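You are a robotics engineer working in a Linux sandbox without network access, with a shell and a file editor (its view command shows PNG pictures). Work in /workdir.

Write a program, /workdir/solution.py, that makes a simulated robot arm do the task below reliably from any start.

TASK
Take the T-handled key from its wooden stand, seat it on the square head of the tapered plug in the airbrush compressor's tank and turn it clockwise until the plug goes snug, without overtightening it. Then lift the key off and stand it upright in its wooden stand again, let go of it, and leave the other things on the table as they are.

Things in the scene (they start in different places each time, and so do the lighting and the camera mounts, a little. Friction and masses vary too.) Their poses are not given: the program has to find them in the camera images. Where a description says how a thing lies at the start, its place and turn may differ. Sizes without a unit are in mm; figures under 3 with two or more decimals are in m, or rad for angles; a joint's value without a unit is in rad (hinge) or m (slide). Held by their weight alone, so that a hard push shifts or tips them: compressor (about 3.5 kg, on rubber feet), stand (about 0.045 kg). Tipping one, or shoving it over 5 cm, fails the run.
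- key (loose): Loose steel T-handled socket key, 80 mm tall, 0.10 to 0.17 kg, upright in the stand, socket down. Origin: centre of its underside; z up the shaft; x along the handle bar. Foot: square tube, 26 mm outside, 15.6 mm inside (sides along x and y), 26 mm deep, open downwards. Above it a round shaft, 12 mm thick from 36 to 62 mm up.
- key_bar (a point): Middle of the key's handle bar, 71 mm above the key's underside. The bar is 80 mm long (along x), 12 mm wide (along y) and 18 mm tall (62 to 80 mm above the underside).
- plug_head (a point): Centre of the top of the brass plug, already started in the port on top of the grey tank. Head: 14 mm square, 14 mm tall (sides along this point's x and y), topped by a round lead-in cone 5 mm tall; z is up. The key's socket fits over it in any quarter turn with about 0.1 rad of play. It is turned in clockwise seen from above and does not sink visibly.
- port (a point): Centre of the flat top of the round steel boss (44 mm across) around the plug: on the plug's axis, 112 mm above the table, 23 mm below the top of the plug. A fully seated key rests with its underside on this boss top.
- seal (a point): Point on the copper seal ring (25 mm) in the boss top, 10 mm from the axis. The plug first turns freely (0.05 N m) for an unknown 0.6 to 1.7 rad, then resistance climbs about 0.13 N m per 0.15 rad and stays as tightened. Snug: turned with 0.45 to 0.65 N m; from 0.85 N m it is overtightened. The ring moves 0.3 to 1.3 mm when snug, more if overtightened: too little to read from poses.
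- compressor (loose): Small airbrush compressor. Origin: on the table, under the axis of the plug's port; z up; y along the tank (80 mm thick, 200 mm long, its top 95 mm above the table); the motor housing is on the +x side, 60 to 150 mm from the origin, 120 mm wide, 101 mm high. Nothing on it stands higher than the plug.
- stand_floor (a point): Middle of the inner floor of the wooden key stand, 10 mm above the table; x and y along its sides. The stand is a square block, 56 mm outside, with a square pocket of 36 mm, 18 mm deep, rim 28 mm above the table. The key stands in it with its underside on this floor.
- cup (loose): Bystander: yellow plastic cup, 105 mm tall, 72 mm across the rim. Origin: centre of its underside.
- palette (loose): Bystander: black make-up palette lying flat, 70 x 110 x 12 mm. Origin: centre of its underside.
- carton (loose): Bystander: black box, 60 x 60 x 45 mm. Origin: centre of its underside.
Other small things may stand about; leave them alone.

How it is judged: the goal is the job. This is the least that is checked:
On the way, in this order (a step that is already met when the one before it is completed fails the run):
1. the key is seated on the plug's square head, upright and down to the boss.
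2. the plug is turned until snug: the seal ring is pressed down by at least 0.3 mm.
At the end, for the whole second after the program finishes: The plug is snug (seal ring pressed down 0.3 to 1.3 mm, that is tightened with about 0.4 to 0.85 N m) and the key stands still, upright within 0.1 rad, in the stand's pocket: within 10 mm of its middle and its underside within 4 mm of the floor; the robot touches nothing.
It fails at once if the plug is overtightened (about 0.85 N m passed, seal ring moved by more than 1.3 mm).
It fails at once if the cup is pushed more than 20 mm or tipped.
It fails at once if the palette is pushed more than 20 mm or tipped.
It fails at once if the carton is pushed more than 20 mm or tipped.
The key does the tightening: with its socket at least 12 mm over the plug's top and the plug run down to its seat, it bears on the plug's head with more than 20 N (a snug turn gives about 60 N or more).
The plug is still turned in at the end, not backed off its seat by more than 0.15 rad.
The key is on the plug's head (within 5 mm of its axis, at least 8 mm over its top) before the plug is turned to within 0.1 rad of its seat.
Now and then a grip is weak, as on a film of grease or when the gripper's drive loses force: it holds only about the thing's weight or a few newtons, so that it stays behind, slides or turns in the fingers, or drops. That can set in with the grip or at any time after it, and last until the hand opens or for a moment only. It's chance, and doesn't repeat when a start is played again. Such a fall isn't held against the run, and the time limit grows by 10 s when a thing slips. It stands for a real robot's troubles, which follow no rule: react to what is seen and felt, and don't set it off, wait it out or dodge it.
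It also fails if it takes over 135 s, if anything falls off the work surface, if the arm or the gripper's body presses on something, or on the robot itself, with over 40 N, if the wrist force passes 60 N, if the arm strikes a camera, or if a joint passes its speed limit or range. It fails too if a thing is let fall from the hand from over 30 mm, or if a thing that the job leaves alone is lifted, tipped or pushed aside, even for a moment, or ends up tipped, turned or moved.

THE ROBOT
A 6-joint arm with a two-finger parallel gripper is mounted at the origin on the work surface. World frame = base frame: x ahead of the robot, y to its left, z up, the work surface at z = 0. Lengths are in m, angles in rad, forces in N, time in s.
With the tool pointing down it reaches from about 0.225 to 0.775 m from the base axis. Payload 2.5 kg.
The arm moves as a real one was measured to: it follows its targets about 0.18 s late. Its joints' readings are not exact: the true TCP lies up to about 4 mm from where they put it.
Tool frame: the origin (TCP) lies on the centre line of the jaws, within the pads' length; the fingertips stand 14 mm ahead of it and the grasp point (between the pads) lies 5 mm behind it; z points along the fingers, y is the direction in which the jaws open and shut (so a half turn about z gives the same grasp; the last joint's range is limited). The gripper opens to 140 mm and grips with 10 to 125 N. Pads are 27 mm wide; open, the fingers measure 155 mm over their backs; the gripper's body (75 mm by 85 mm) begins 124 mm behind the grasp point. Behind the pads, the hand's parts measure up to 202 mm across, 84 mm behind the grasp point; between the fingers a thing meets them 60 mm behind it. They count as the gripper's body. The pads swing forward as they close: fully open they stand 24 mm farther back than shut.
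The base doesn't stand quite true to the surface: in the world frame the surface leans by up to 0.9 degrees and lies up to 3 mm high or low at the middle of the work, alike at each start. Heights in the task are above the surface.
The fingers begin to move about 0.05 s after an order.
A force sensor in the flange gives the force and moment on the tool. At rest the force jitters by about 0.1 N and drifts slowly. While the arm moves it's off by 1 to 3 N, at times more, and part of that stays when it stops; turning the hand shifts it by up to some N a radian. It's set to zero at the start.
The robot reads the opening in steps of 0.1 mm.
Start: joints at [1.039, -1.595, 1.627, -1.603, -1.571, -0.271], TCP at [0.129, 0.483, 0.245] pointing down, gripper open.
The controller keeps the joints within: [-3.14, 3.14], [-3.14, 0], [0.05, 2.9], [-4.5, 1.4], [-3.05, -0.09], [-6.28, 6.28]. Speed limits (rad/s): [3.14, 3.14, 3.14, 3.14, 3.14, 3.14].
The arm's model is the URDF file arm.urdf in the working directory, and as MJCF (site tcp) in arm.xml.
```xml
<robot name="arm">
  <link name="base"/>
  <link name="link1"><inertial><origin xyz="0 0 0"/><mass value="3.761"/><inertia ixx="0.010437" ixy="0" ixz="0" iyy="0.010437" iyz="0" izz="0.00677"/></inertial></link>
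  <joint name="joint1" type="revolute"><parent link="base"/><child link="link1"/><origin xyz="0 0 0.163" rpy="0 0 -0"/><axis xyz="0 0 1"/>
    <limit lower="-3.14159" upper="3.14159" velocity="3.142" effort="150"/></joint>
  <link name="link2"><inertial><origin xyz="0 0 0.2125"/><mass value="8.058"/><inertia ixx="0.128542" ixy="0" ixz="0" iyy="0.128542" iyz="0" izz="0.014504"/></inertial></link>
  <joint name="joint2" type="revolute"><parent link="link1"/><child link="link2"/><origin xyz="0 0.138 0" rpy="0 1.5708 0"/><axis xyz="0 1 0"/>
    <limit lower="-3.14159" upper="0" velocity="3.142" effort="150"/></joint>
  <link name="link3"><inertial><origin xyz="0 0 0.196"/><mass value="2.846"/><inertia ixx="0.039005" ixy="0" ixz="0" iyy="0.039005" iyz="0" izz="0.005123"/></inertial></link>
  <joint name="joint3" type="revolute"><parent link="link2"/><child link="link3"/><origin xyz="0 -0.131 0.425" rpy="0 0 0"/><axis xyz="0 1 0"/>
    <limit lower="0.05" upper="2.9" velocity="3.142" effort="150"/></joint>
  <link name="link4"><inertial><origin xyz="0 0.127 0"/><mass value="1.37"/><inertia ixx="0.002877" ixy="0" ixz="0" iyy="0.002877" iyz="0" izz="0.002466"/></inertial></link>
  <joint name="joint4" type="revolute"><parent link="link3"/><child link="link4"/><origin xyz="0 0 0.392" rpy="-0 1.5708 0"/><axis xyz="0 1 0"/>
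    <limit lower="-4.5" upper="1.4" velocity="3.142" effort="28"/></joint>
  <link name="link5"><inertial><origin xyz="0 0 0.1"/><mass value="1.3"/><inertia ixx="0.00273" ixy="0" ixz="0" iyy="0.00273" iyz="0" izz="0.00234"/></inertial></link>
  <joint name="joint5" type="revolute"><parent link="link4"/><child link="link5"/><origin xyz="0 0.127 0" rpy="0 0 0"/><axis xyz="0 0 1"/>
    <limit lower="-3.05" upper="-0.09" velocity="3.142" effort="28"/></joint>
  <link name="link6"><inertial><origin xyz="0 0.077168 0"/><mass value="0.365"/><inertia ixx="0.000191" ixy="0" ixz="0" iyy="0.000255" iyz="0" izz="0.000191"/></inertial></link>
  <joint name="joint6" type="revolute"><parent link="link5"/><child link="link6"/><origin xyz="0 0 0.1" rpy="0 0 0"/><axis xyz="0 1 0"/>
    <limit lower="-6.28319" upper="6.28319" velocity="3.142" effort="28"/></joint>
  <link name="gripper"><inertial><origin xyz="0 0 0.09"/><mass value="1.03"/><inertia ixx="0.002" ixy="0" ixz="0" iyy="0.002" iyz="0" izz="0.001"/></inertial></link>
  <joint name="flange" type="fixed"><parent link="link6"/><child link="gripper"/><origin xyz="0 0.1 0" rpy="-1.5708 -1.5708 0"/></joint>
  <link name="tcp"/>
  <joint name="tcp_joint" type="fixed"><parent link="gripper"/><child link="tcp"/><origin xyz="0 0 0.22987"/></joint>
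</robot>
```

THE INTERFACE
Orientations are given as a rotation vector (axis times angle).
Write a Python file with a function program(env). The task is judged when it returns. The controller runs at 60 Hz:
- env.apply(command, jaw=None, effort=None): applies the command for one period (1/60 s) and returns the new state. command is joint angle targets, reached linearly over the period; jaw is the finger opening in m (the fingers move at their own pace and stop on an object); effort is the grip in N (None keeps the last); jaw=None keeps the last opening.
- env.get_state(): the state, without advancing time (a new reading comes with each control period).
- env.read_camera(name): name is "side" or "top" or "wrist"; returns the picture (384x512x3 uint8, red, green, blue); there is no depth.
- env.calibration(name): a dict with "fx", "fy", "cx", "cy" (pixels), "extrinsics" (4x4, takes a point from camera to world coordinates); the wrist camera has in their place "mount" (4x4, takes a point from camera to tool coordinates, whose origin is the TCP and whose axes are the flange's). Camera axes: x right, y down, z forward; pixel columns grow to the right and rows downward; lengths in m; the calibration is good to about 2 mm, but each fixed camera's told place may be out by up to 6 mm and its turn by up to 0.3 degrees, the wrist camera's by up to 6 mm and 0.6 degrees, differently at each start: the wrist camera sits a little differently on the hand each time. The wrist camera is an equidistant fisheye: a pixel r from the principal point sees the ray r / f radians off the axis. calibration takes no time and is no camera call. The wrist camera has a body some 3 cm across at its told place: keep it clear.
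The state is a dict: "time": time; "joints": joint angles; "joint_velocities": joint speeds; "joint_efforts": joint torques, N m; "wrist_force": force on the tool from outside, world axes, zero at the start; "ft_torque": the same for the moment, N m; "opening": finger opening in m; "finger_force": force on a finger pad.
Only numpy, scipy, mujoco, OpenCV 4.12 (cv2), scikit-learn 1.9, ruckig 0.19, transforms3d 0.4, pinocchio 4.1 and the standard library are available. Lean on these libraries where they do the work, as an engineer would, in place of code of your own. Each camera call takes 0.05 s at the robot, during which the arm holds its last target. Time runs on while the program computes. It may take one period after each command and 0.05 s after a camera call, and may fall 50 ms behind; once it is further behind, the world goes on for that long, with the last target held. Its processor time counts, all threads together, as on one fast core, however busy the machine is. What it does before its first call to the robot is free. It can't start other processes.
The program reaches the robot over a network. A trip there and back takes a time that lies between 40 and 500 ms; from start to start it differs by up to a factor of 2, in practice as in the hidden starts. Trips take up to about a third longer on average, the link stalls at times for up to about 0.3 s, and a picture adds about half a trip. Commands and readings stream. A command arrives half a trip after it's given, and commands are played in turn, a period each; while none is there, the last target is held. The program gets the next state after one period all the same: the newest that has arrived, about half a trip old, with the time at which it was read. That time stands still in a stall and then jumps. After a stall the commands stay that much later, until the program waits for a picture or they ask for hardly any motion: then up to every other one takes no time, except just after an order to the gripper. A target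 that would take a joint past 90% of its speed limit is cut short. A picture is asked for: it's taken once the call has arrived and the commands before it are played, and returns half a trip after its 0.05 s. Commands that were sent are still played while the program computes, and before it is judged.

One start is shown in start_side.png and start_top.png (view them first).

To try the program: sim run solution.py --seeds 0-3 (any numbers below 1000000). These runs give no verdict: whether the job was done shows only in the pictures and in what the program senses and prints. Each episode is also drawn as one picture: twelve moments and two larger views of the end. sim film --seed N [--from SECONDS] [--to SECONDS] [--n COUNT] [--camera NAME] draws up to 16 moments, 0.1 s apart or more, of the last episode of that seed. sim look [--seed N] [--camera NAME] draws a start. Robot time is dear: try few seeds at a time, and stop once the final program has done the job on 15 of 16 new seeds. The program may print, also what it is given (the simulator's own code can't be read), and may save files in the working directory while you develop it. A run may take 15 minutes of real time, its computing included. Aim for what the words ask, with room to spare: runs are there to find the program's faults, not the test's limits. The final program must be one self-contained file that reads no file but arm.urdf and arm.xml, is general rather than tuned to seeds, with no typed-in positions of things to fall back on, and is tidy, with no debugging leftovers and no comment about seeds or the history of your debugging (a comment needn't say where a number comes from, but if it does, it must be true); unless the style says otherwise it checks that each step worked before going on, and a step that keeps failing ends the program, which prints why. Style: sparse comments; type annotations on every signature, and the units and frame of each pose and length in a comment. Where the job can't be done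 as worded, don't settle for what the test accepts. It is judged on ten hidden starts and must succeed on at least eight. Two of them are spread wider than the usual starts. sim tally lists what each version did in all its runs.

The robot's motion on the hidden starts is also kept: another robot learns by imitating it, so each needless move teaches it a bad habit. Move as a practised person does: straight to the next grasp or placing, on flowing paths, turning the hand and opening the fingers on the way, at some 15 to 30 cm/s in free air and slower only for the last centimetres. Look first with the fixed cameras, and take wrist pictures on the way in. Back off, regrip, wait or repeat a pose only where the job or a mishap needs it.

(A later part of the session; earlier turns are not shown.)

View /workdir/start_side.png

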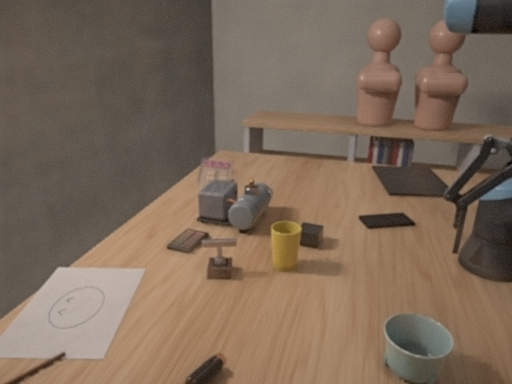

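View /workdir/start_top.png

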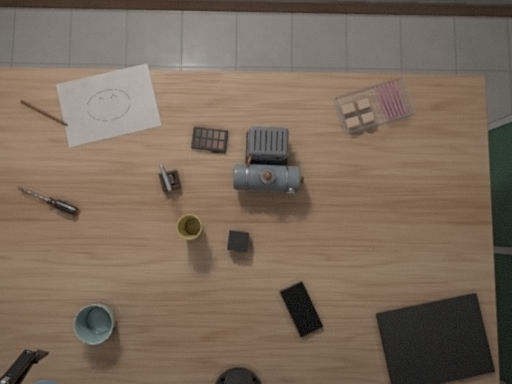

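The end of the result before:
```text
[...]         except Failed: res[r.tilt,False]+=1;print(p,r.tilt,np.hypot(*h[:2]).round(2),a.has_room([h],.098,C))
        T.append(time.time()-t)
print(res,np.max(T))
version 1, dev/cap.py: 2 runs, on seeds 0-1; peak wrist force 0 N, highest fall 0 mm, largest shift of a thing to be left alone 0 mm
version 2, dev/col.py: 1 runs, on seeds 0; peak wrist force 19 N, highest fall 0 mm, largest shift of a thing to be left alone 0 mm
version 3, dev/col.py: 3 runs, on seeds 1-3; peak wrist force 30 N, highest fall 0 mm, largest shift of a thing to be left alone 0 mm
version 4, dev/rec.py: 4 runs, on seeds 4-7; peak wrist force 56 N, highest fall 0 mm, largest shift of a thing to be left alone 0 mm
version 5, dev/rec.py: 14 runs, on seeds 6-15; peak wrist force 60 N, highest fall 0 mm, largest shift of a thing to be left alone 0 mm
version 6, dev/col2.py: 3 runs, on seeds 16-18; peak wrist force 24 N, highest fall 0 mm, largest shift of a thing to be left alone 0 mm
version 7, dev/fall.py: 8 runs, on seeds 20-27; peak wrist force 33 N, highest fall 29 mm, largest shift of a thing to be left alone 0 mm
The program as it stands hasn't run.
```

```bash
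cd /workdir && echo end > dev/how; sim run dev/fall.py --seeds 28-28; echo rim > dev/how; sim run dev/fall.py --seeds 27-27
```

```text
seed 28: ran (58.82 s, 1.06 s of it while the program computed)
  peaks (forces smoothed over 0.04 s; joint_speed as a share of its limit): {'wrist_N': 21.11, 'joint_speed': 0.61}
  printed:
    stand [ 0.5576  0.3123 -0.009   0.534 ] 0.54 key [0.0025 0.0004 0.0107] 0.93
    staged end [0.43 0.22] -1.0261029140484297
    Mishap at 14.8 s: staged.
    rest 1 0.0 0.45 [ 0.423  0.218 -0.009  0.     0.     2.438]
    rest 1 0.0 0.45 [ 0.418  0.218 -0.009  0.     0.     2.408]
    rest 1 1.16 0.56 [ 0.455  0.186 -0.009  0.     0.    -0.982]
    rest 1 1.57 0.43 [ 0.447  0.198 -0.009  0.     0.    -0.922]
    plan [ 0.453  0.186  0.031  2.138 -0.58 ] [0.453 0.186 0.062 2.138 0.58 ] [ 0.     0.071 -0.58 ]
    set down 0.0063 27.225
    key at [-0.0016  0.0073  0.0052  0.0006] 0.9277268052101135
    held [-0.0001  0.058   0.0183] 0.925
    port [ 0.488  -0.2646  0.1125  1.1784] 0.9609375
    touch 0.0019 42.8583
    tight 0.494 0.502 2.46 47.2917
    held [-0.0003  0.0629  0.0093] 0.8
    stand again [ 0.0009  0.0012  0.0021 -0.0091] 0.79
    set down -0.0008 55.3417
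    stand [ 0.5569  0.3125 -0.0106  0.5326] 0.64 key [0.0019 0.0008 0.0112] 0.9
    Done: the plug is snug at 0.50 N m and the key is back in its stand.
    LOG data/run_21730796.pkl
    WEAK [] 0
seed 28 drawn, picture: /workdir/pics/film_36_28.png
1 run
seed 27: ran (55.01 s, 0.97 s of it while the program computed)
  peaks (forces smoothed over 0.04 s; joint_speed as a share of its limit): {'wrist_N': 18.42, 'joint_speed': 0.68}
  printed:
    stand [ 4.7690e-01 -1.3130e-01 -1.3000e-03  2.7658e+00] 0.65 key [0.0031 0.0002 0.0108] 0.92
    staged rim [ 0.435 -0.28 ] 0.8028391184445005
    Mishap at 12.6 s: staged.
    rest 1 0.0 0.69 [ 4.380e-01 -2.030e-01 -1.000e-03  0.000e+00  0.000e+00 -2.272e+00]
    rest 1 0.0 0.63 [ 0.424 -0.2   -0.001  0.     0.     0.608]
    rest 1 1.16 0.67 [ 4.270e-01 -2.270e-01 -1.000e-03  0.000e+00  0.000e+00 -2.152e+00]
    rest 1 1.57 0.71 [ 4.330e-01 -2.330e-01 -1.000e-03  0.000e+00  0.000e+00 -1.942e+00]
    rest 1 1.7 0.94 [ 4.370e-01 -2.310e-01 -1.000e-03  0.000e+00  0.000e+00 -1.972e+00]
    rest 1 2.23 0.76 [ 4.380e-01 -2.240e-01 -1.000e-03  0.000e+00  0.000e+00 -1.912e+00]
    plan [ 0.438 -0.227  0.015  1.162 -0.85 ] [ 0.44  -0.272  0.066  1.162  0.85 ] [-0.00899232  0.07471507 -0.85      ]
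    table -0.0004648721322835503
    set down 0.0061 26.875
    key at [ 0.0002  0.0017  0.0026 -0.0127] 0.8952586650848389
    held [0.0001 0.0584 0.0048] 0.8
    port [0.624  0.1942 0.1059 1.1799] 0.96875
    touch 0.0019 42.3
    tight 0.498 0.507 1.72 45.5417
    held [-0.0002  0.0576 -0.0326] 0.775
    stand again [ 0.0002 -0.0013  0.0007  0.0124] 0.79
    set down 0.0013 51.6917
    stand [ 0.477  -0.1317 -0.0028  2.779 ] 0.65 key [0.0016 0.0013 0.0096] 0.97
    Done: the plug is snug at 0.51 N m and the key is back in its stand.
    LOG data/run_21738396.pkl
    WEAK [] 0
seed 27 drawn, picture: /workdir/pics/film_37_27.png
1 run
```

View /workdir/pics/film_36_28.png

View /workdir/pics/film_37_27.png

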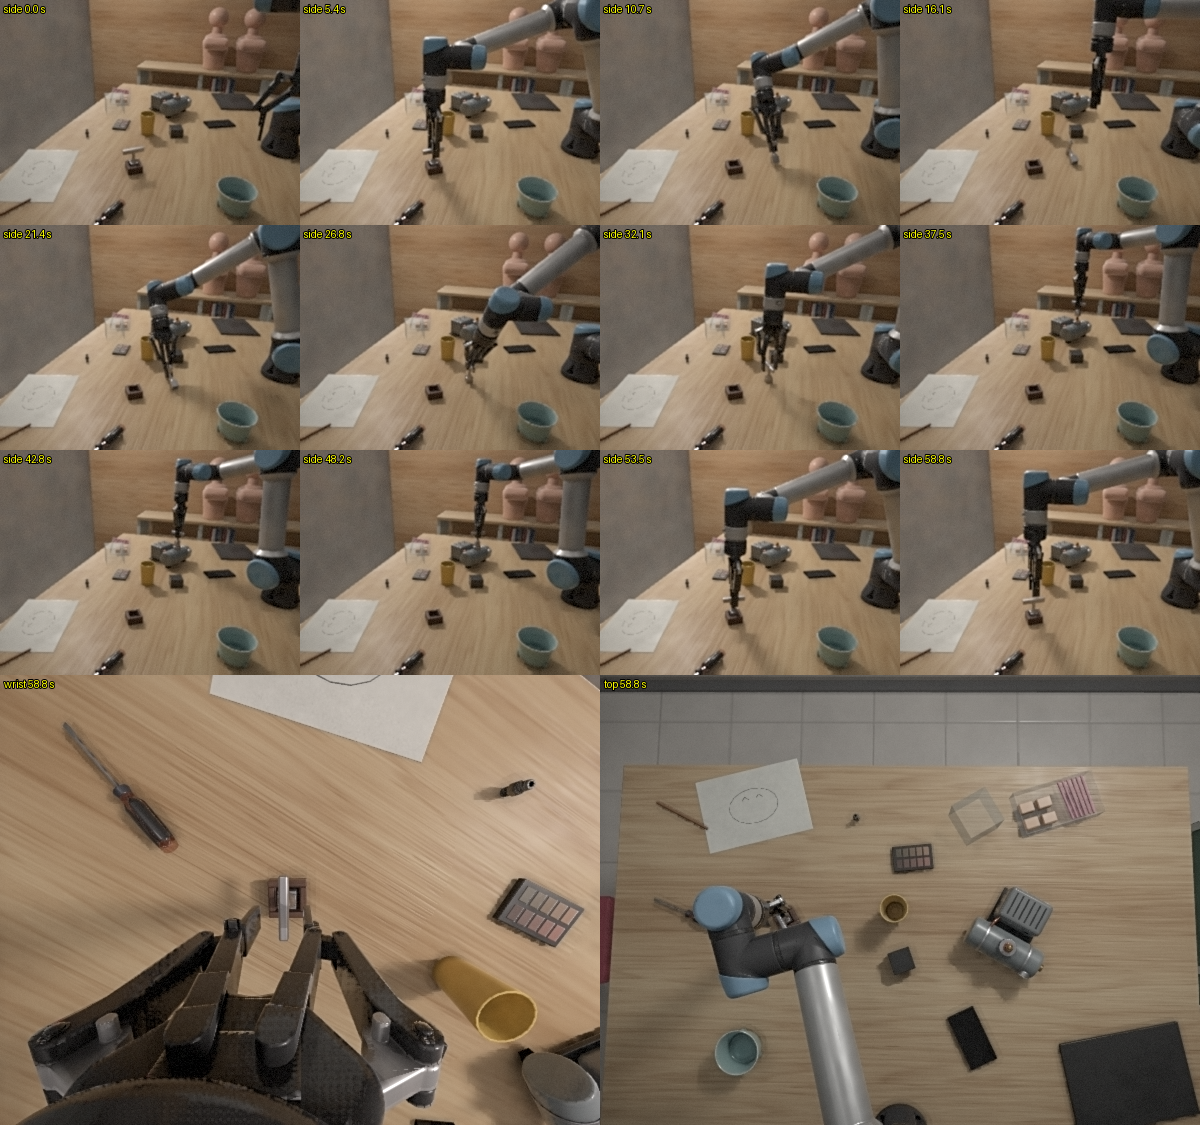

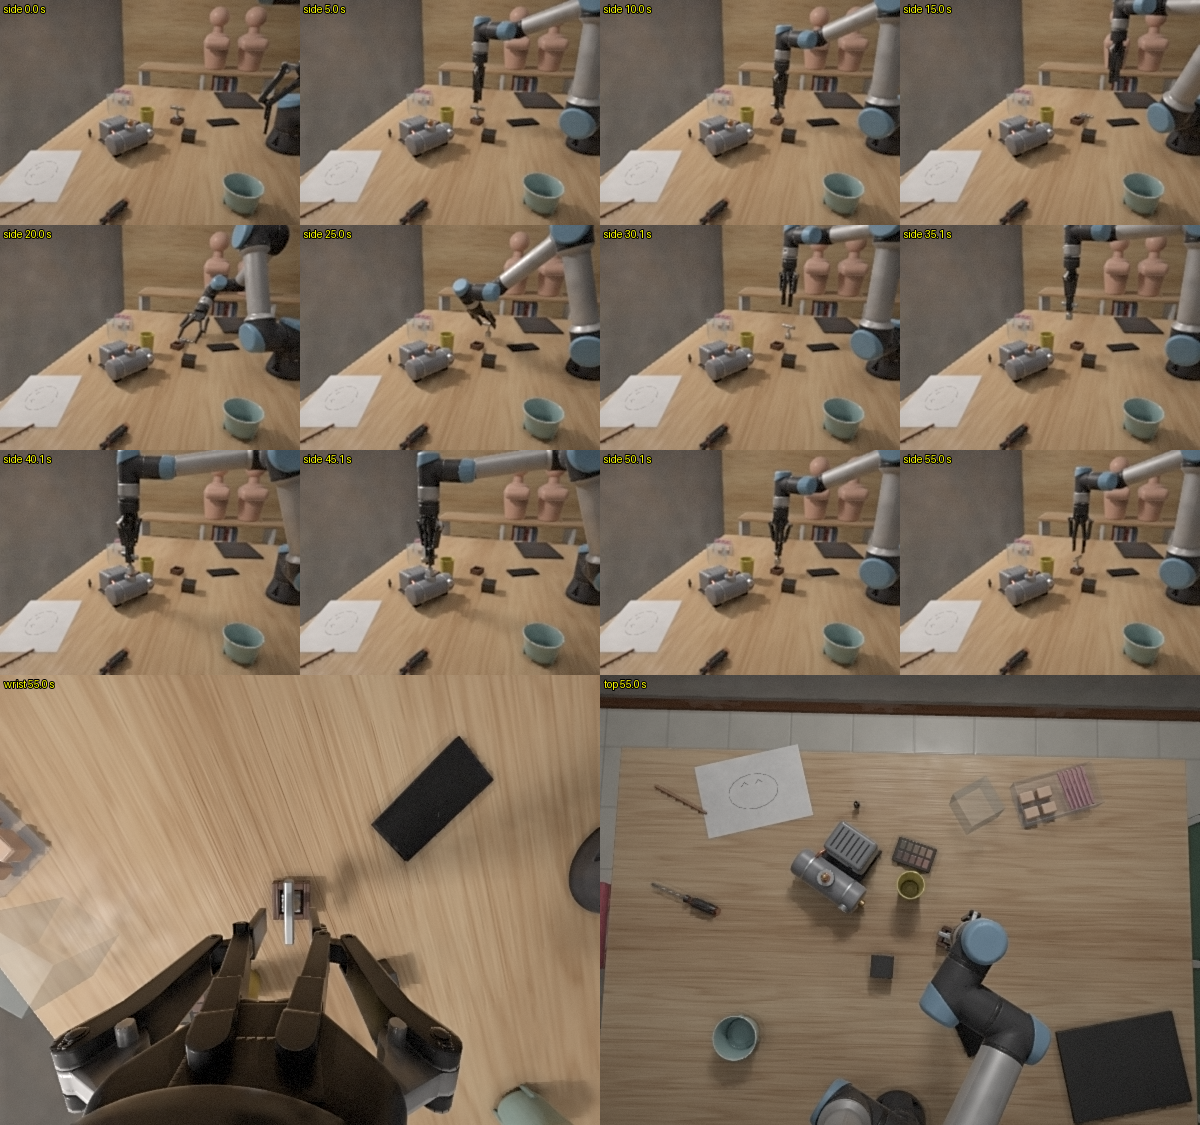

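```bash
cd /workdir && cp solution.py dev/solution_verbose.py && python - <<'E'
import re
L=open('solution.py').read().split('\n')
out=[l for l in L if not re.match(r'\s*print\("(rest|stand|key at|plan|table|set down|held|port|touch|tight|stand again)"',l)]
print(len(L)-len(out))
open('solution.py','w').write('\n'.join(out))
E
grep -n "print" solution.py; python -m pyflakes solution.py 2>&1 | head; awk 'length>130{print FILENAME":"NR": "length}' solution.py
cat > dev/yawerr.py <<'E'
import sys;sys.path.insert(0,"/workdir/dev");sys.path.insert(0,'/workdir')
import rec,solution,numpy as np
f=solution.fit_port
def g(v,guess):
    p,s=f(v,guess);p=p+[0.0,0,0,float(open('/workdir/dev/err').read())];return p,s
solution.fit_port=g
lo=solution.Arm.lower
def lower(a,e,u):
    t=lo(a,e,u);print('lower',t and round(t-e,4),round(a.state['time'],1));return t
solution.Arm.lower=lower
program=rec.program
E
echo -0.5 > dev/err; sim run dev/yawerr.py --seeds 29-29
```

```text
12
904:                    print(f"Done: the plug is snug at {self.tightness:.2f} N m and the key is back in its stand.")
909:            print(f"Mishap at {self.arm.state['time']:.1f} s: {trouble}.")
917:        print(f"Stopped: {reason}.")
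solution.py:264: 135
solution.py:461: 137
solution.py:538: 133
solution.py:613: 131
solution.py:694: 136
solution.py:763: 139
solution.py:793: 133
seed 29: ran (36.83 s, 0.51 s of it while the program computed)
  peaks (forces smoothed over 0.04 s; joint_speed as a share of its limit): {'wrist_N': 18.06, 'joint_speed': 0.39}
  printed:
    lower 0.0165 12.4
    lower -0.0001 22.7
    lower 0.001 33.5
    Done: the plug is snug at 0.50 N m and the key is back in its stand.
    LOG data/run_21745967.pkl
    WEAK [] 0
seed 29 drawn, picture: /workdir/pics/film_38_29.png
1 run
```

```bash
cd /workdir && python dev/show.py 21745967 10 28
```

View /workdir/data/m2.png

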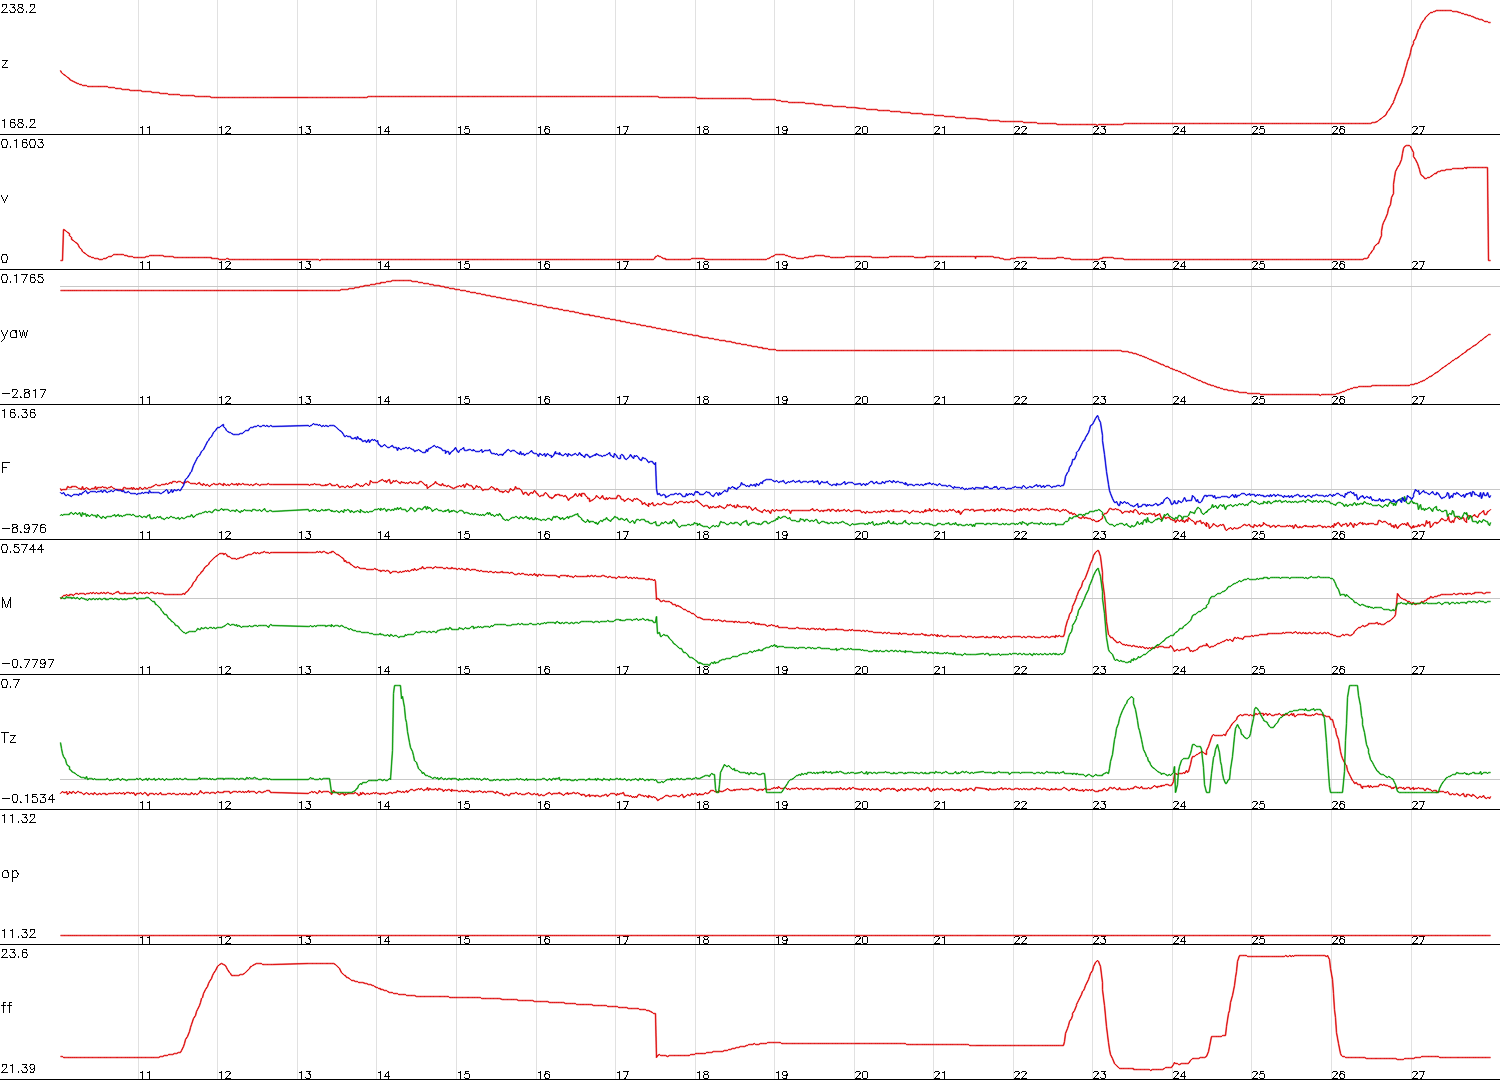

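```bash
cd /workdir && python - <<'E'
s=open('solution.py').read()
def rep(a,b):
    global s
    assert s.count(a)==1,a
    s=s.replace(a,b)
rep('''                if arm.measured()[2] < touch - 0.001 or abs(arm.torque()) > 0.1:
''','''                gave_way = arm.push() < min(arm.push(30) - 3.0, unloaded + TOUCH_FORCE)
                if gave_way or arm.measured()[2] < touch - 0.001 or abs(arm.torque()) > 0.1:
''')
rep('''    vector, _ = hand.search(view.brightness(), np.zeros(6), 45.0, x=span(0.0075, 0.0015), y=span(0.0075, 0.0015), z=span(0.006, 0.003))
''','''    sideways = span(0.0075, 0.0015)
    vector, _ = hand.search(view.brightness(), np.zeros(6), 45.0, x=sideways, y=sideways, z=span(0.006, 0.003))
''')
rep('''    _, _, stats, centres = cv2.connectedComponentsWithStats(cv2.morphologyEx(steel.astype(np.uint8), cv2.MORPH_CLOSE, np.ones((13, 13))))
''','''    steel = cv2.morphologyEx(steel.astype(np.uint8), cv2.MORPH_CLOSE, np.ones((13, 13)))
    _, _, stats, centres = cv2.connectedComponentsWithStats(steel)
''')
rep('''            times.append(times[-1] + max(np.linalg.norm(change[:3]) / speed, abs(change[3]) / TURN_RATE, abs(change[4]) / 0.8, 1e-6))
''','''            duration = max(np.linalg.norm(change[:3]) / speed, abs(change[3]) / TURN_RATE, abs(change[4]) / LEAN_RATE, 1e-6)
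            times.append(times[-1] + duration)
''')
rep('FAST, TURN_RATE = 0.27, 1.5  # m/s, rad/s','FAST, TURN_RATE, LEAN_RATE = 0.27, 1.5, 0.8  # m/s, rad/s, rad/s')
rep('''        shape = [(0.013, side, 0.0), (0.013, side, -0.04), (0.02, side + 0.03, -0.07), (0.038, 0.065, -0.13), (0.038, 0.045, -0.2)]
''','''        shape = [(0.013, side, 0.0), (0.013, side, -0.04), (0.02, side + 0.03, -0.07),
                 (0.038, 0.065, -0.13), (0.038, 0.045, -0.2)]
''')
rep('''        if apart(lost, self.port) < 0.02 and (key := self.look_at_key(np.r_[self.port[:2], self.port[2] + 0.008, lost[3]])) is not None:
''','''        on_plug = np.r_[self.port[:2], self.port[2] + 0.008, lost[3]]
        if apart(lost, self.port) < 0.02 and (key := self.look_at_key(on_plug)) is not None:
''')
rep('''        arm.move((arm.hand + up(0.03), 0.1), (raised(grip), FAST), (raised(down), FAST), (down + up(0.04), FAST), (down + up(0.014), 0.08))
''','''        arm.move((arm.hand + up(0.03), 0.1), (raised(grip), FAST), (raised(down), FAST),
                 (down + up(0.04), FAST), (down + up(0.014), 0.08))
''')
rep('''        look[:2] -= short * heading(yaw + np.clip(wrap(bearing(place[:2] - arm.hand[:2]) - yaw, 2 * np.pi), -VIEW_ANGLE, VIEW_ANGLE))
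''','''        off = wrap(bearing(place[:2] - arm.hand[:2]) - yaw, 2 * np.pi)
        look[:2] -= short * heading(yaw + np.clip(off, -VIEW_ANGLE, VIEW_ANGLE))
''')
rep('''        height = max(arm.hand[2], raised(arm.hand)[2])
''','''        height = max(arm.hand[2], CARRY_HEIGHT)
''')
rep('''    return hand + up(SAFE_HEIGHT + 0.04 - hand[2])''','''    return hand + up(CARRY_HEIGHT - hand[2])''')
rep('''SAFE_HEIGHT = 0.19  # m, world height of the TCP at which the empty hand passes over everything''',
'''SAFE_HEIGHT, CARRY_HEIGHT = 0.19, 0.23  # m, world heights of the TCP that clear everything, without and with the key''')
open('solution.py','w').write(s)
import ast,re
t=ast.parse(s)
for n in ast.walk(t):
    if isinstance(n,ast.FunctionDef):
        a=n.args
        miss=[x.arg for x in a.args+a.kwonlyargs+[v for v in(a.vararg,a.kwarg) if v] if x.annotation is None and x.arg!='self']
        if miss or n.returns is None: print('annot',n.name,miss)
names={n.id for n in ast.walk(t) if isinstance(n,ast.Name) and isinstance(n.ctx,ast.Store)}|{n.name for n in ast.walk(t) if isinstance(n,(ast.FunctionDef,ast.ClassDef))}|{n.attr for n in ast.walk(t) if isinstance(n,ast.Attribute) and isinstance(n.ctx,ast.Store)}
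print([n for n in names if len(re.findall(r'\b'+n+r'\b',s))<2])
print(max(map(len,s.split('\n'))))
E
sim run dev/yawerr.py --seeds 29-29
```

```text
['program']
129
seed 29: ran (36.22 s, 0.53 s of it while the program computed)
  peaks (forces smoothed over 0.04 s; joint_speed as a share of its limit): {'wrist_N': 17.55, 'joint_speed': 0.39}
  printed:
    lower 0.0162 12.5
    lower -0.0005 21.9
    lower 0.0016 32.9
    Done: the plug is snug at 0.49 N m and the key is back in its stand.
    LOG data/run_21755818.pkl
    WEAK [] 0
seed 29 drawn, picture: /workdir/pics/film_39_29.png
1 run
```

```bash
cd /workdir && python dev/show.py 21755818 10 28; ls data | head -30; ls pics | wc -l; ls pics | grep -i look | head; cat dev/replay.py
```

View /workdir/data/m2.png

```text
a.png
a1349.png
a2511.png
a2944.png
b1349.png
b2511.png
b2944.png
cap_1799213375542.pkl
cap_1799213376007.pkl
col_1799213830.pkl
col_179921475031.pkl
col_179921475894.pkl
col_179921477777.pkl
hand.pkl
m.png
m2.png
p0.png
p1.png
p2.png
run_21531349.pkl
run_21532511.pkl
run_21532944.pkl
run_21533183.pkl
run_21560012.pkl
run_21562179.pkl
run_21562944.pkl
run_21563353.pkl
run_21564018.pkl
run_21566148.pkl
run_21588546.pkl
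53
look_1.png
look_10.png
look_11.png
look_12.png
look_13.png
look_14.png
look_2.png
look_3.png
look_4.png
look_5.png
import sys;sys.path.insert(0,'/workdir');sys.path.insert(0,'/workdir/dev')
from solution import *
from infra import fk
from draw import tile,box,T4,sheet
import pickle,glob,time
np.set_printoptions(suppress=True,linewidth=170,precision=2)
def load(f):
    d=pickle.load(open(f,'rb'));W=[p for p in d['pics'] if p['name']=='wrist'];c=d['cal']
    M,_=true_mount(View(W[0]['im'].astype('f4'),c['wrist'],None,True));d['M']=M
    d['top']=View(d['pics'][0]['im'].astype('f4'),c['top'],c['top']['extrinsics'],False)
    d['W']=W;d['V']=[View(p['im'].astype('f4'),c['wrist'],fk(p['st']['joints'])@M,True) for p in W];return d
```

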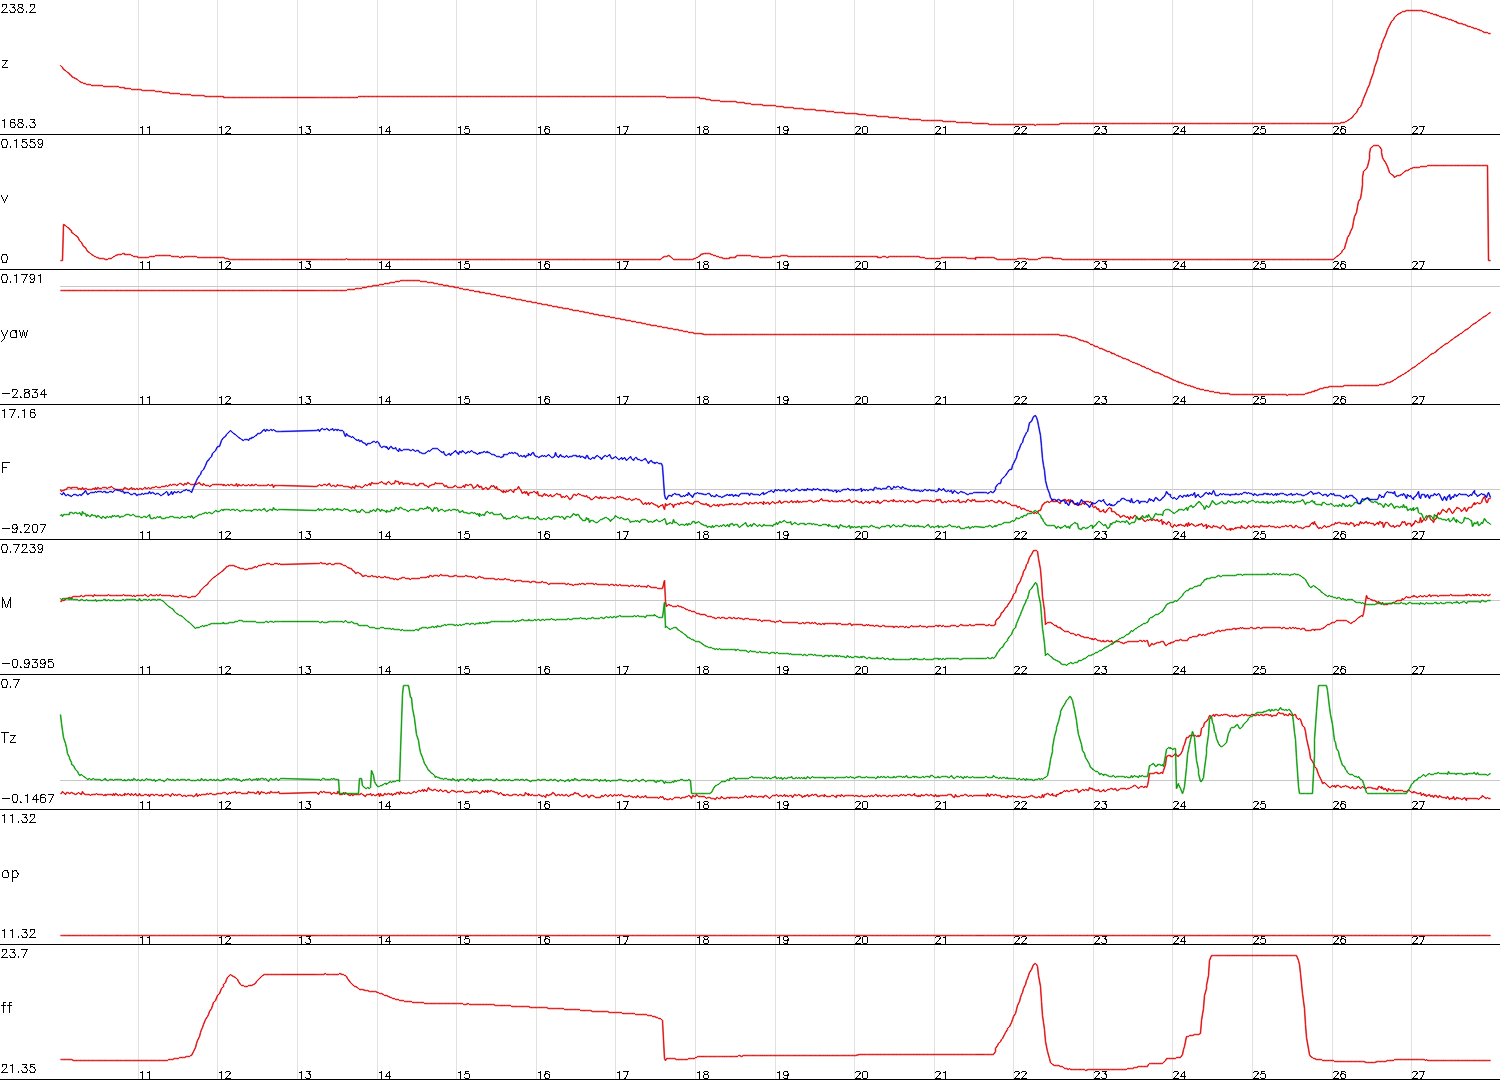

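```bash
cd /workdir && cat > dev/t19.py <<'E'
from replay import *
R=[]
for f in sorted(glob.glob('data/run_*')):
    try: d=pickle.load(open(f,'rb'))
    except Exception: continue
    c=d['cal'];v=View(d['pics'][0]['im'].astype('f4'),c['top'],c['top']['extrinsics'],False)
    port,st=survey(v);xy=grid(np.array([.5,0]),.45,.004);col=v.plan(xy,.09)+8;w=np.median(col.reshape(-1,3),0)
    y=-np.log(col[...,2]/col[...,0]*w[0]/w[2]);cup=xy.reshape(-1,2)[ring_mean(y.astype('f4'),0,.035,.004).argmax()]
    R.append((apart(cup,st[0]),apart(cup,port),apart(port,st[0]),np.hypot(*st[0][:2]),np.hypot(*port[:2])))
R=np.array(R);print(len(R));print(np.sort(R,0)[:5].round(3),np.sort(R,0)[-3:].round(3))
E
python dev/t19.py
```

```text
33
[[0.11 0.18 0.28 0.44 0.46]
 [0.13 0.18 0.33 0.44 0.46]
 [0.14 0.18 0.36 0.45 0.47]
 [0.18 0.18 0.36 0.47 0.49]
 [0.18 0.18 0.36 0.47 0.49]] [[0.35 0.34 0.58 0.65 0.66]
 [0.35 0.34 0.58 0.65 0.66]
 [0.39 0.35 0.6  0.69 0.66]]
```

```bash
cd /workdir && md5sum solution.py && sim run solution.py --seeds 100-103
```

```text
60d3ec29efd8ac9addb35247e9614f7d  solution.py
seed 100: ran (32.0 s, 0.41 s of it while the program computed)
  peaks (forces smoothed over 0.04 s; joint_speed as a share of its limit): {'wrist_N': 15.3, 'joint_speed': 0.45}
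  printed:
    Done: the plug is snug at 0.51 N m and the key is back in its stand.
seed 101: ran (35.84 s, 0.42 s of it while the program computed)
  peaks (forces smoothed over 0.04 s; joint_speed as a share of its limit): {'wrist_N': 18.52, 'joint_speed': 0.28}
  printed:
    Done: the plug is snug at 0.50 N m and the key is back in its stand.
seed 102: ran (33.48 s, 0.42 s of it while the program computed)
  peaks (forces smoothed over 0.04 s; joint_speed as a share of its limit): {'wrist_N': 12.78, 'joint_speed': 0.29}
  printed:
    Done: the plug is snug at 0.51 N m and the key is back in its stand.
seed 103: ran (32.06 s, 0.4 s of it while the program computed)
  peaks (forces smoothed over 0.04 s; joint_speed as a share of its limit): {'wrist_N': 14.06, 'joint_speed': 0.28}
  printed:
    Done: the plug is snug at 0.51 N m and the key is back in its stand.
seed 100 drawn, picture: /workdir/pics/film_43_100.png
seed 101 drawn, picture: /workdir/pics/film_43_101.png
seed 102 drawn, picture: /workdir/pics/film_43_102.png
seed 103 drawn, picture: /workdir/pics/film_43_103.png
4 run
```

View /workdir/pics/film_43_101.png

```bash
cd /workdir && cat > dev/ends.py <<'E'
import sys,glob,cv2,numpy as np
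T=[]
for s in sys.argv[1:]:
    im=cv2.imread(sorted(glob.glob(f'pics/film_*_{s}.png'))[-1])
    a=cv2.resize(im[840:960,230:350],(225,225),interpolation=cv2.INTER_CUBIC);b=im[450:675,900:1200];c=cv2.resize(im[675:,600:],(300,225),interpolation=cv2.INTER_AREA)
    t=np.hstack([a,b,c]).copy();cv2.putText(t,s,(5,20),0,.7,(0,0,255),2);T.append(t)
cv2.imwrite('data/ends.png',np.vstack([np.hstack(T[i:i+2]) for i in range(0,len(T),2)]))
E
python dev/ends.py 100 101 102 103
```

View /workdir/data/ends.png

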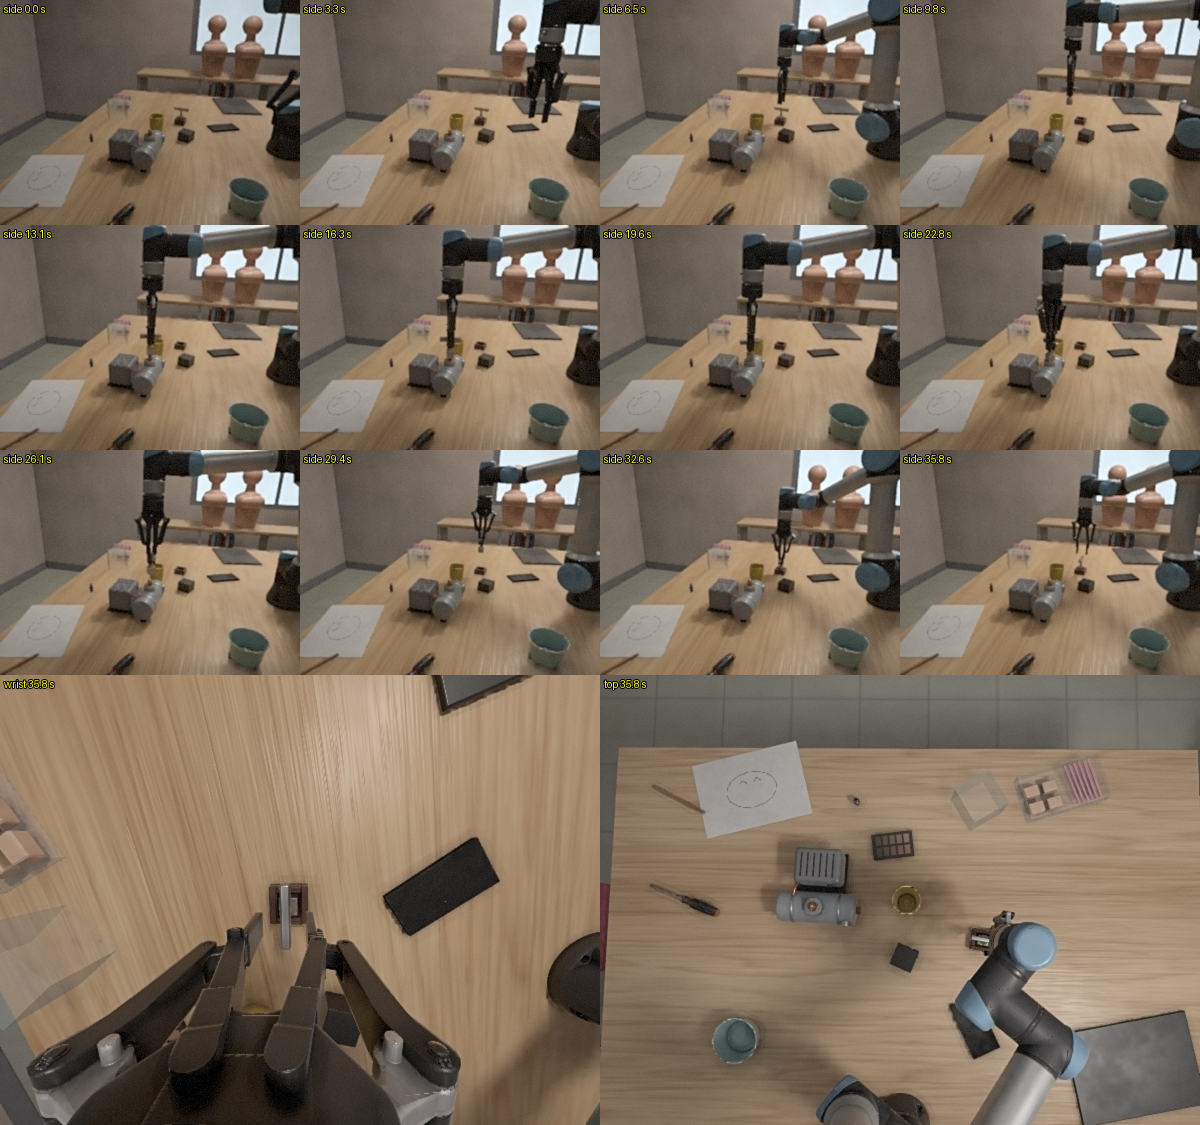

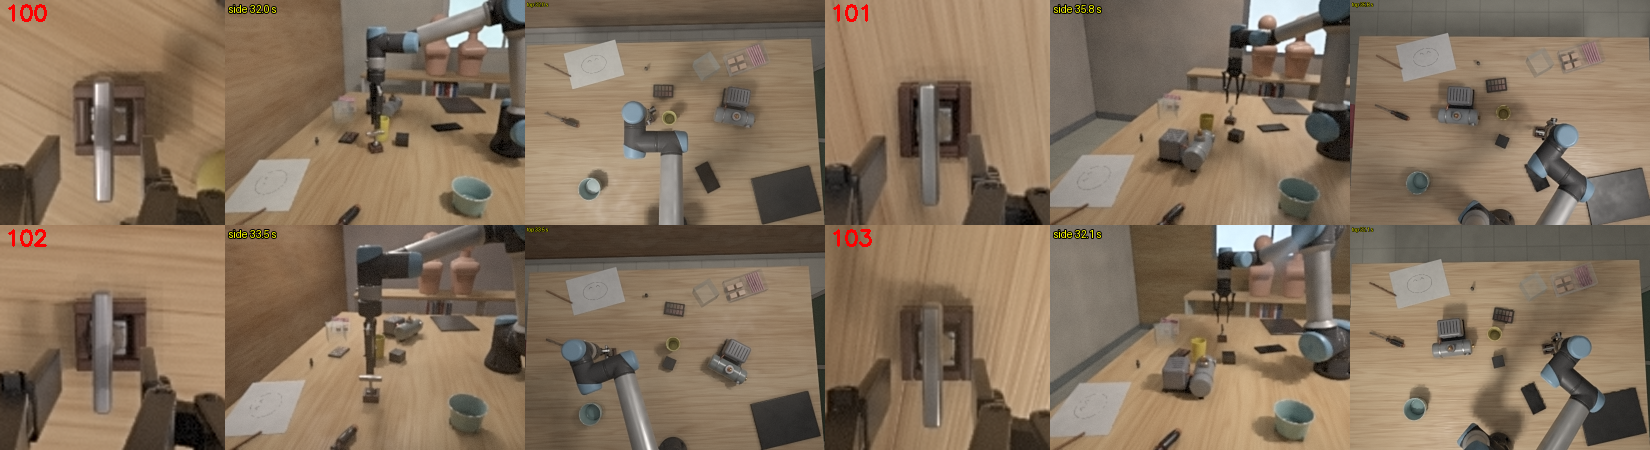

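```bash
cd /workdir && sim run solution.py --seeds 104-109 | grep -v drawn; python dev/ends.py 104 105 106 107 108 109
```

View /workdir/data/ends.png

```text
seed 104: ran (32.46 s, 0.38 s of it while the program computed)
  peaks (forces smoothed over 0.04 s; joint_speed as a share of its limit): {'wrist_N': 15.58, 'joint_speed': 0.38}
  printed:
    Done: the plug is snug at 0.51 N m and the key is back in its stand.
seed 105: ran (32.07 s, 0.38 s of it while the program computed)
  peaks (forces smoothed over 0.04 s; joint_speed as a share of its limit): {'wrist_N': 17.03, 'joint_speed': 0.5}
  printed:
    Done: the plug is snug at 0.50 N m and the key is back in its stand.
seed 106: ran (31.09 s, 0.4 s of it while the program computed)
  peaks (forces smoothed over 0.04 s; joint_speed as a share of its limit): {'wrist_N': 14.5, 'joint_speed': 0.28}
  printed:
    Done: the plug is snug at 0.50 N m and the key is back in its stand.
seed 107: ran (27.29 s, 0.43 s of it while the program computed)
  peaks (forces smoothed over 0.04 s; joint_speed as a share of its limit): {'wrist_N': 22.3, 'joint_speed': 0.4}
  printed:
    Done: the plug is snug at 0.50 N m and the key is back in its stand.
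seed 108: ran (29.67 s, 0.42 s of it while the program computed)
  peaks (forces smoothed over 0.04 s; joint_speed as a share of its limit): {'wrist_N': 16.39, 'joint_speed': 0.58}
  printed:
    Done: the plug is snug at 0.50 N m and the key is back in its stand.
seed 109: ran (33.09 s, 0.35 s of it while the program computed)
  peaks (forces smoothed over 0.04 s; joint_speed as a share of its limit): {'wrist_N': 20.25, 'joint_speed': 0.34}
  printed:
    Done: the plug is snug at 0.51 N m and the key is back in its stand.
6 run
```

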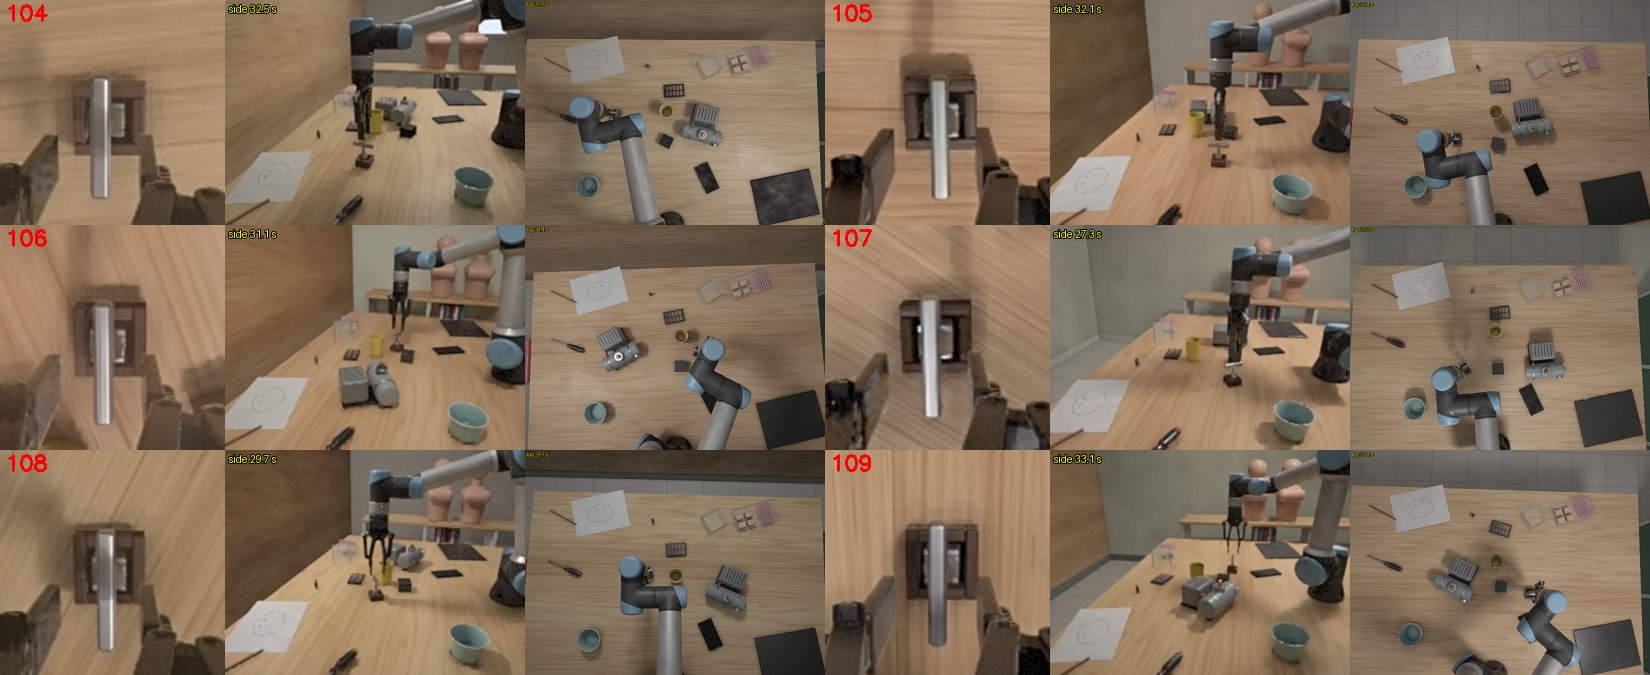

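```bash
cd /workdir && sim run solution.py --seeds 110-115 | grep -v drawn; python dev/ends.py 110 111 112 113 114 115; sim tally; md5sum solution.py
```

View /workdir/data/ends.png

```text
seed 110: ran (31.87 s, 0.41 s of it while the program computed)
  peaks (forces smoothed over 0.04 s; joint_speed as a share of its limit): {'wrist_N': 16.67, 'joint_speed': 0.3}
  printed:
    Done: the plug is snug at 0.50 N m and the key is back in its stand.
seed 111: ran (35.8 s, 0.41 s of it while the program computed)
  peaks (forces smoothed over 0.04 s; joint_speed as a share of its limit): {'wrist_N': 13.24, 'joint_speed': 0.62}
  printed:
    Done: the plug is snug at 0.49 N m and the key is back in its stand.
seed 112: ran (30.4 s, 0.39 s of it while the program computed)
  peaks (forces smoothed over 0.04 s; joint_speed as a share of its limit): {'wrist_N': 15.32, 'joint_speed': 0.36}
  printed:
    Done: the plug is snug at 0.50 N m and the key is back in its stand.
seed 113: ran (33.54 s, 0.43 s of it while the program computed)
  peaks (forces smoothed over 0.04 s; joint_speed as a share of its limit): {'wrist_N': 16.46, 'joint_speed': 0.42}
  printed:
    Done: the plug is snug at 0.50 N m and the key is back in its stand.
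seed 114: ran (36.62 s, 0.35 s of it while the program computed)
  peaks (forces smoothed over 0.04 s; joint_speed as a share of its limit): {'wrist_N': 15.89, 'joint_speed': 0.32}
  printed:
    Done: the plug is snug at 0.51 N m and the key is back in its stand.
seed 115: ran (27.99 s, 0.43 s of it while the program computed)
  peaks (forces smoothed over 0.04 s; joint_speed as a share of its limit): {'wrist_N': 17.31, 'joint_speed': 0.28}
  printed:
    Done: the plug is snug at 0.50 N m and the key is back in its stand.
6 run
version 1, dev/cap.py: 2 runs, on seeds 0-1; peak wrist force 0 N, highest fall 0 mm, largest shift of a thing to be left alone 0 mm
version 2, dev/col.py: 1 runs, on seeds 0; peak wrist force 19 N, highest fall 0 mm, largest shift of a thing to be left alone 0 mm
version 3, dev/col.py: 3 runs, on seeds 1-3; peak wrist force 30 N, highest fall 0 mm, largest shift of a thing to be left alone 0 mm
version 4, dev/rec.py: 4 runs, on seeds 4-7; peak wrist force 56 N, highest fall 0 mm, largest shift of a thing to be left alone 0 mm
version 5, dev/rec.py: 14 runs, on seeds 6-15; peak wrist force 60 N, highest fall 0 mm, largest shift of a thing to be left alone 0 mm
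version 6, dev/col2.py: 3 runs, on seeds 16-18; peak wrist force 24 N, highest fall 0 mm, largest shift of a thing to be left alone 0 mm
version 7, dev/fall.py: 10 runs, on seeds 20-28; peak wrist force 33 N, highest fall 29 mm, largest shift of a thing to be left alone 0 mm
version 8, dev/yawerr.py: 2 runs, on seeds 29; peak wrist force 18 N, highest fall 0 mm, largest shift of a thing to be left alone 0 mm
version 9, solution.py as it stands: 16 runs, on seeds 100-115; peak wrist force 22 N, highest fall 0 mm, largest shift of a thing to be left alone 0 mm
60d3ec29efd8ac9addb35247e9614f7d  solution.py
```

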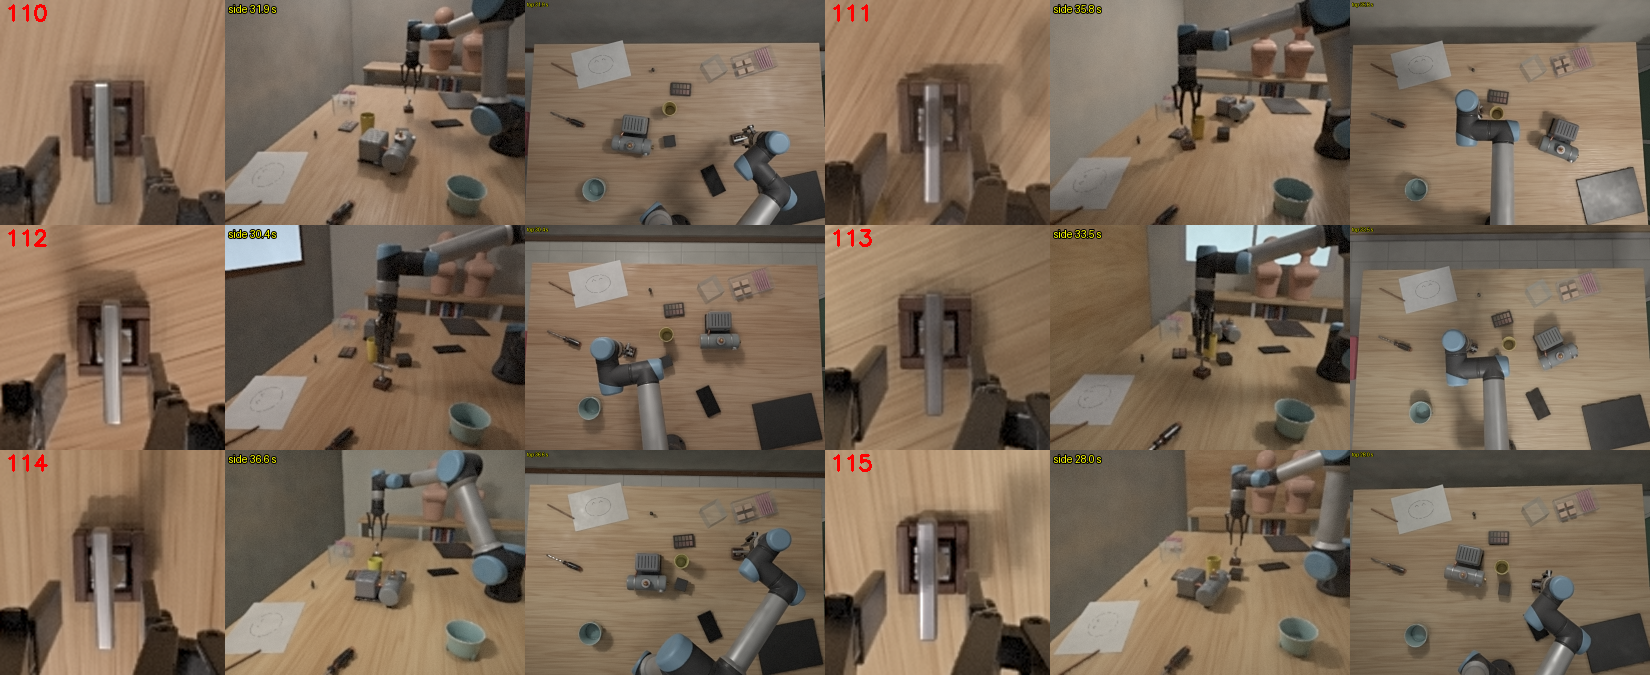

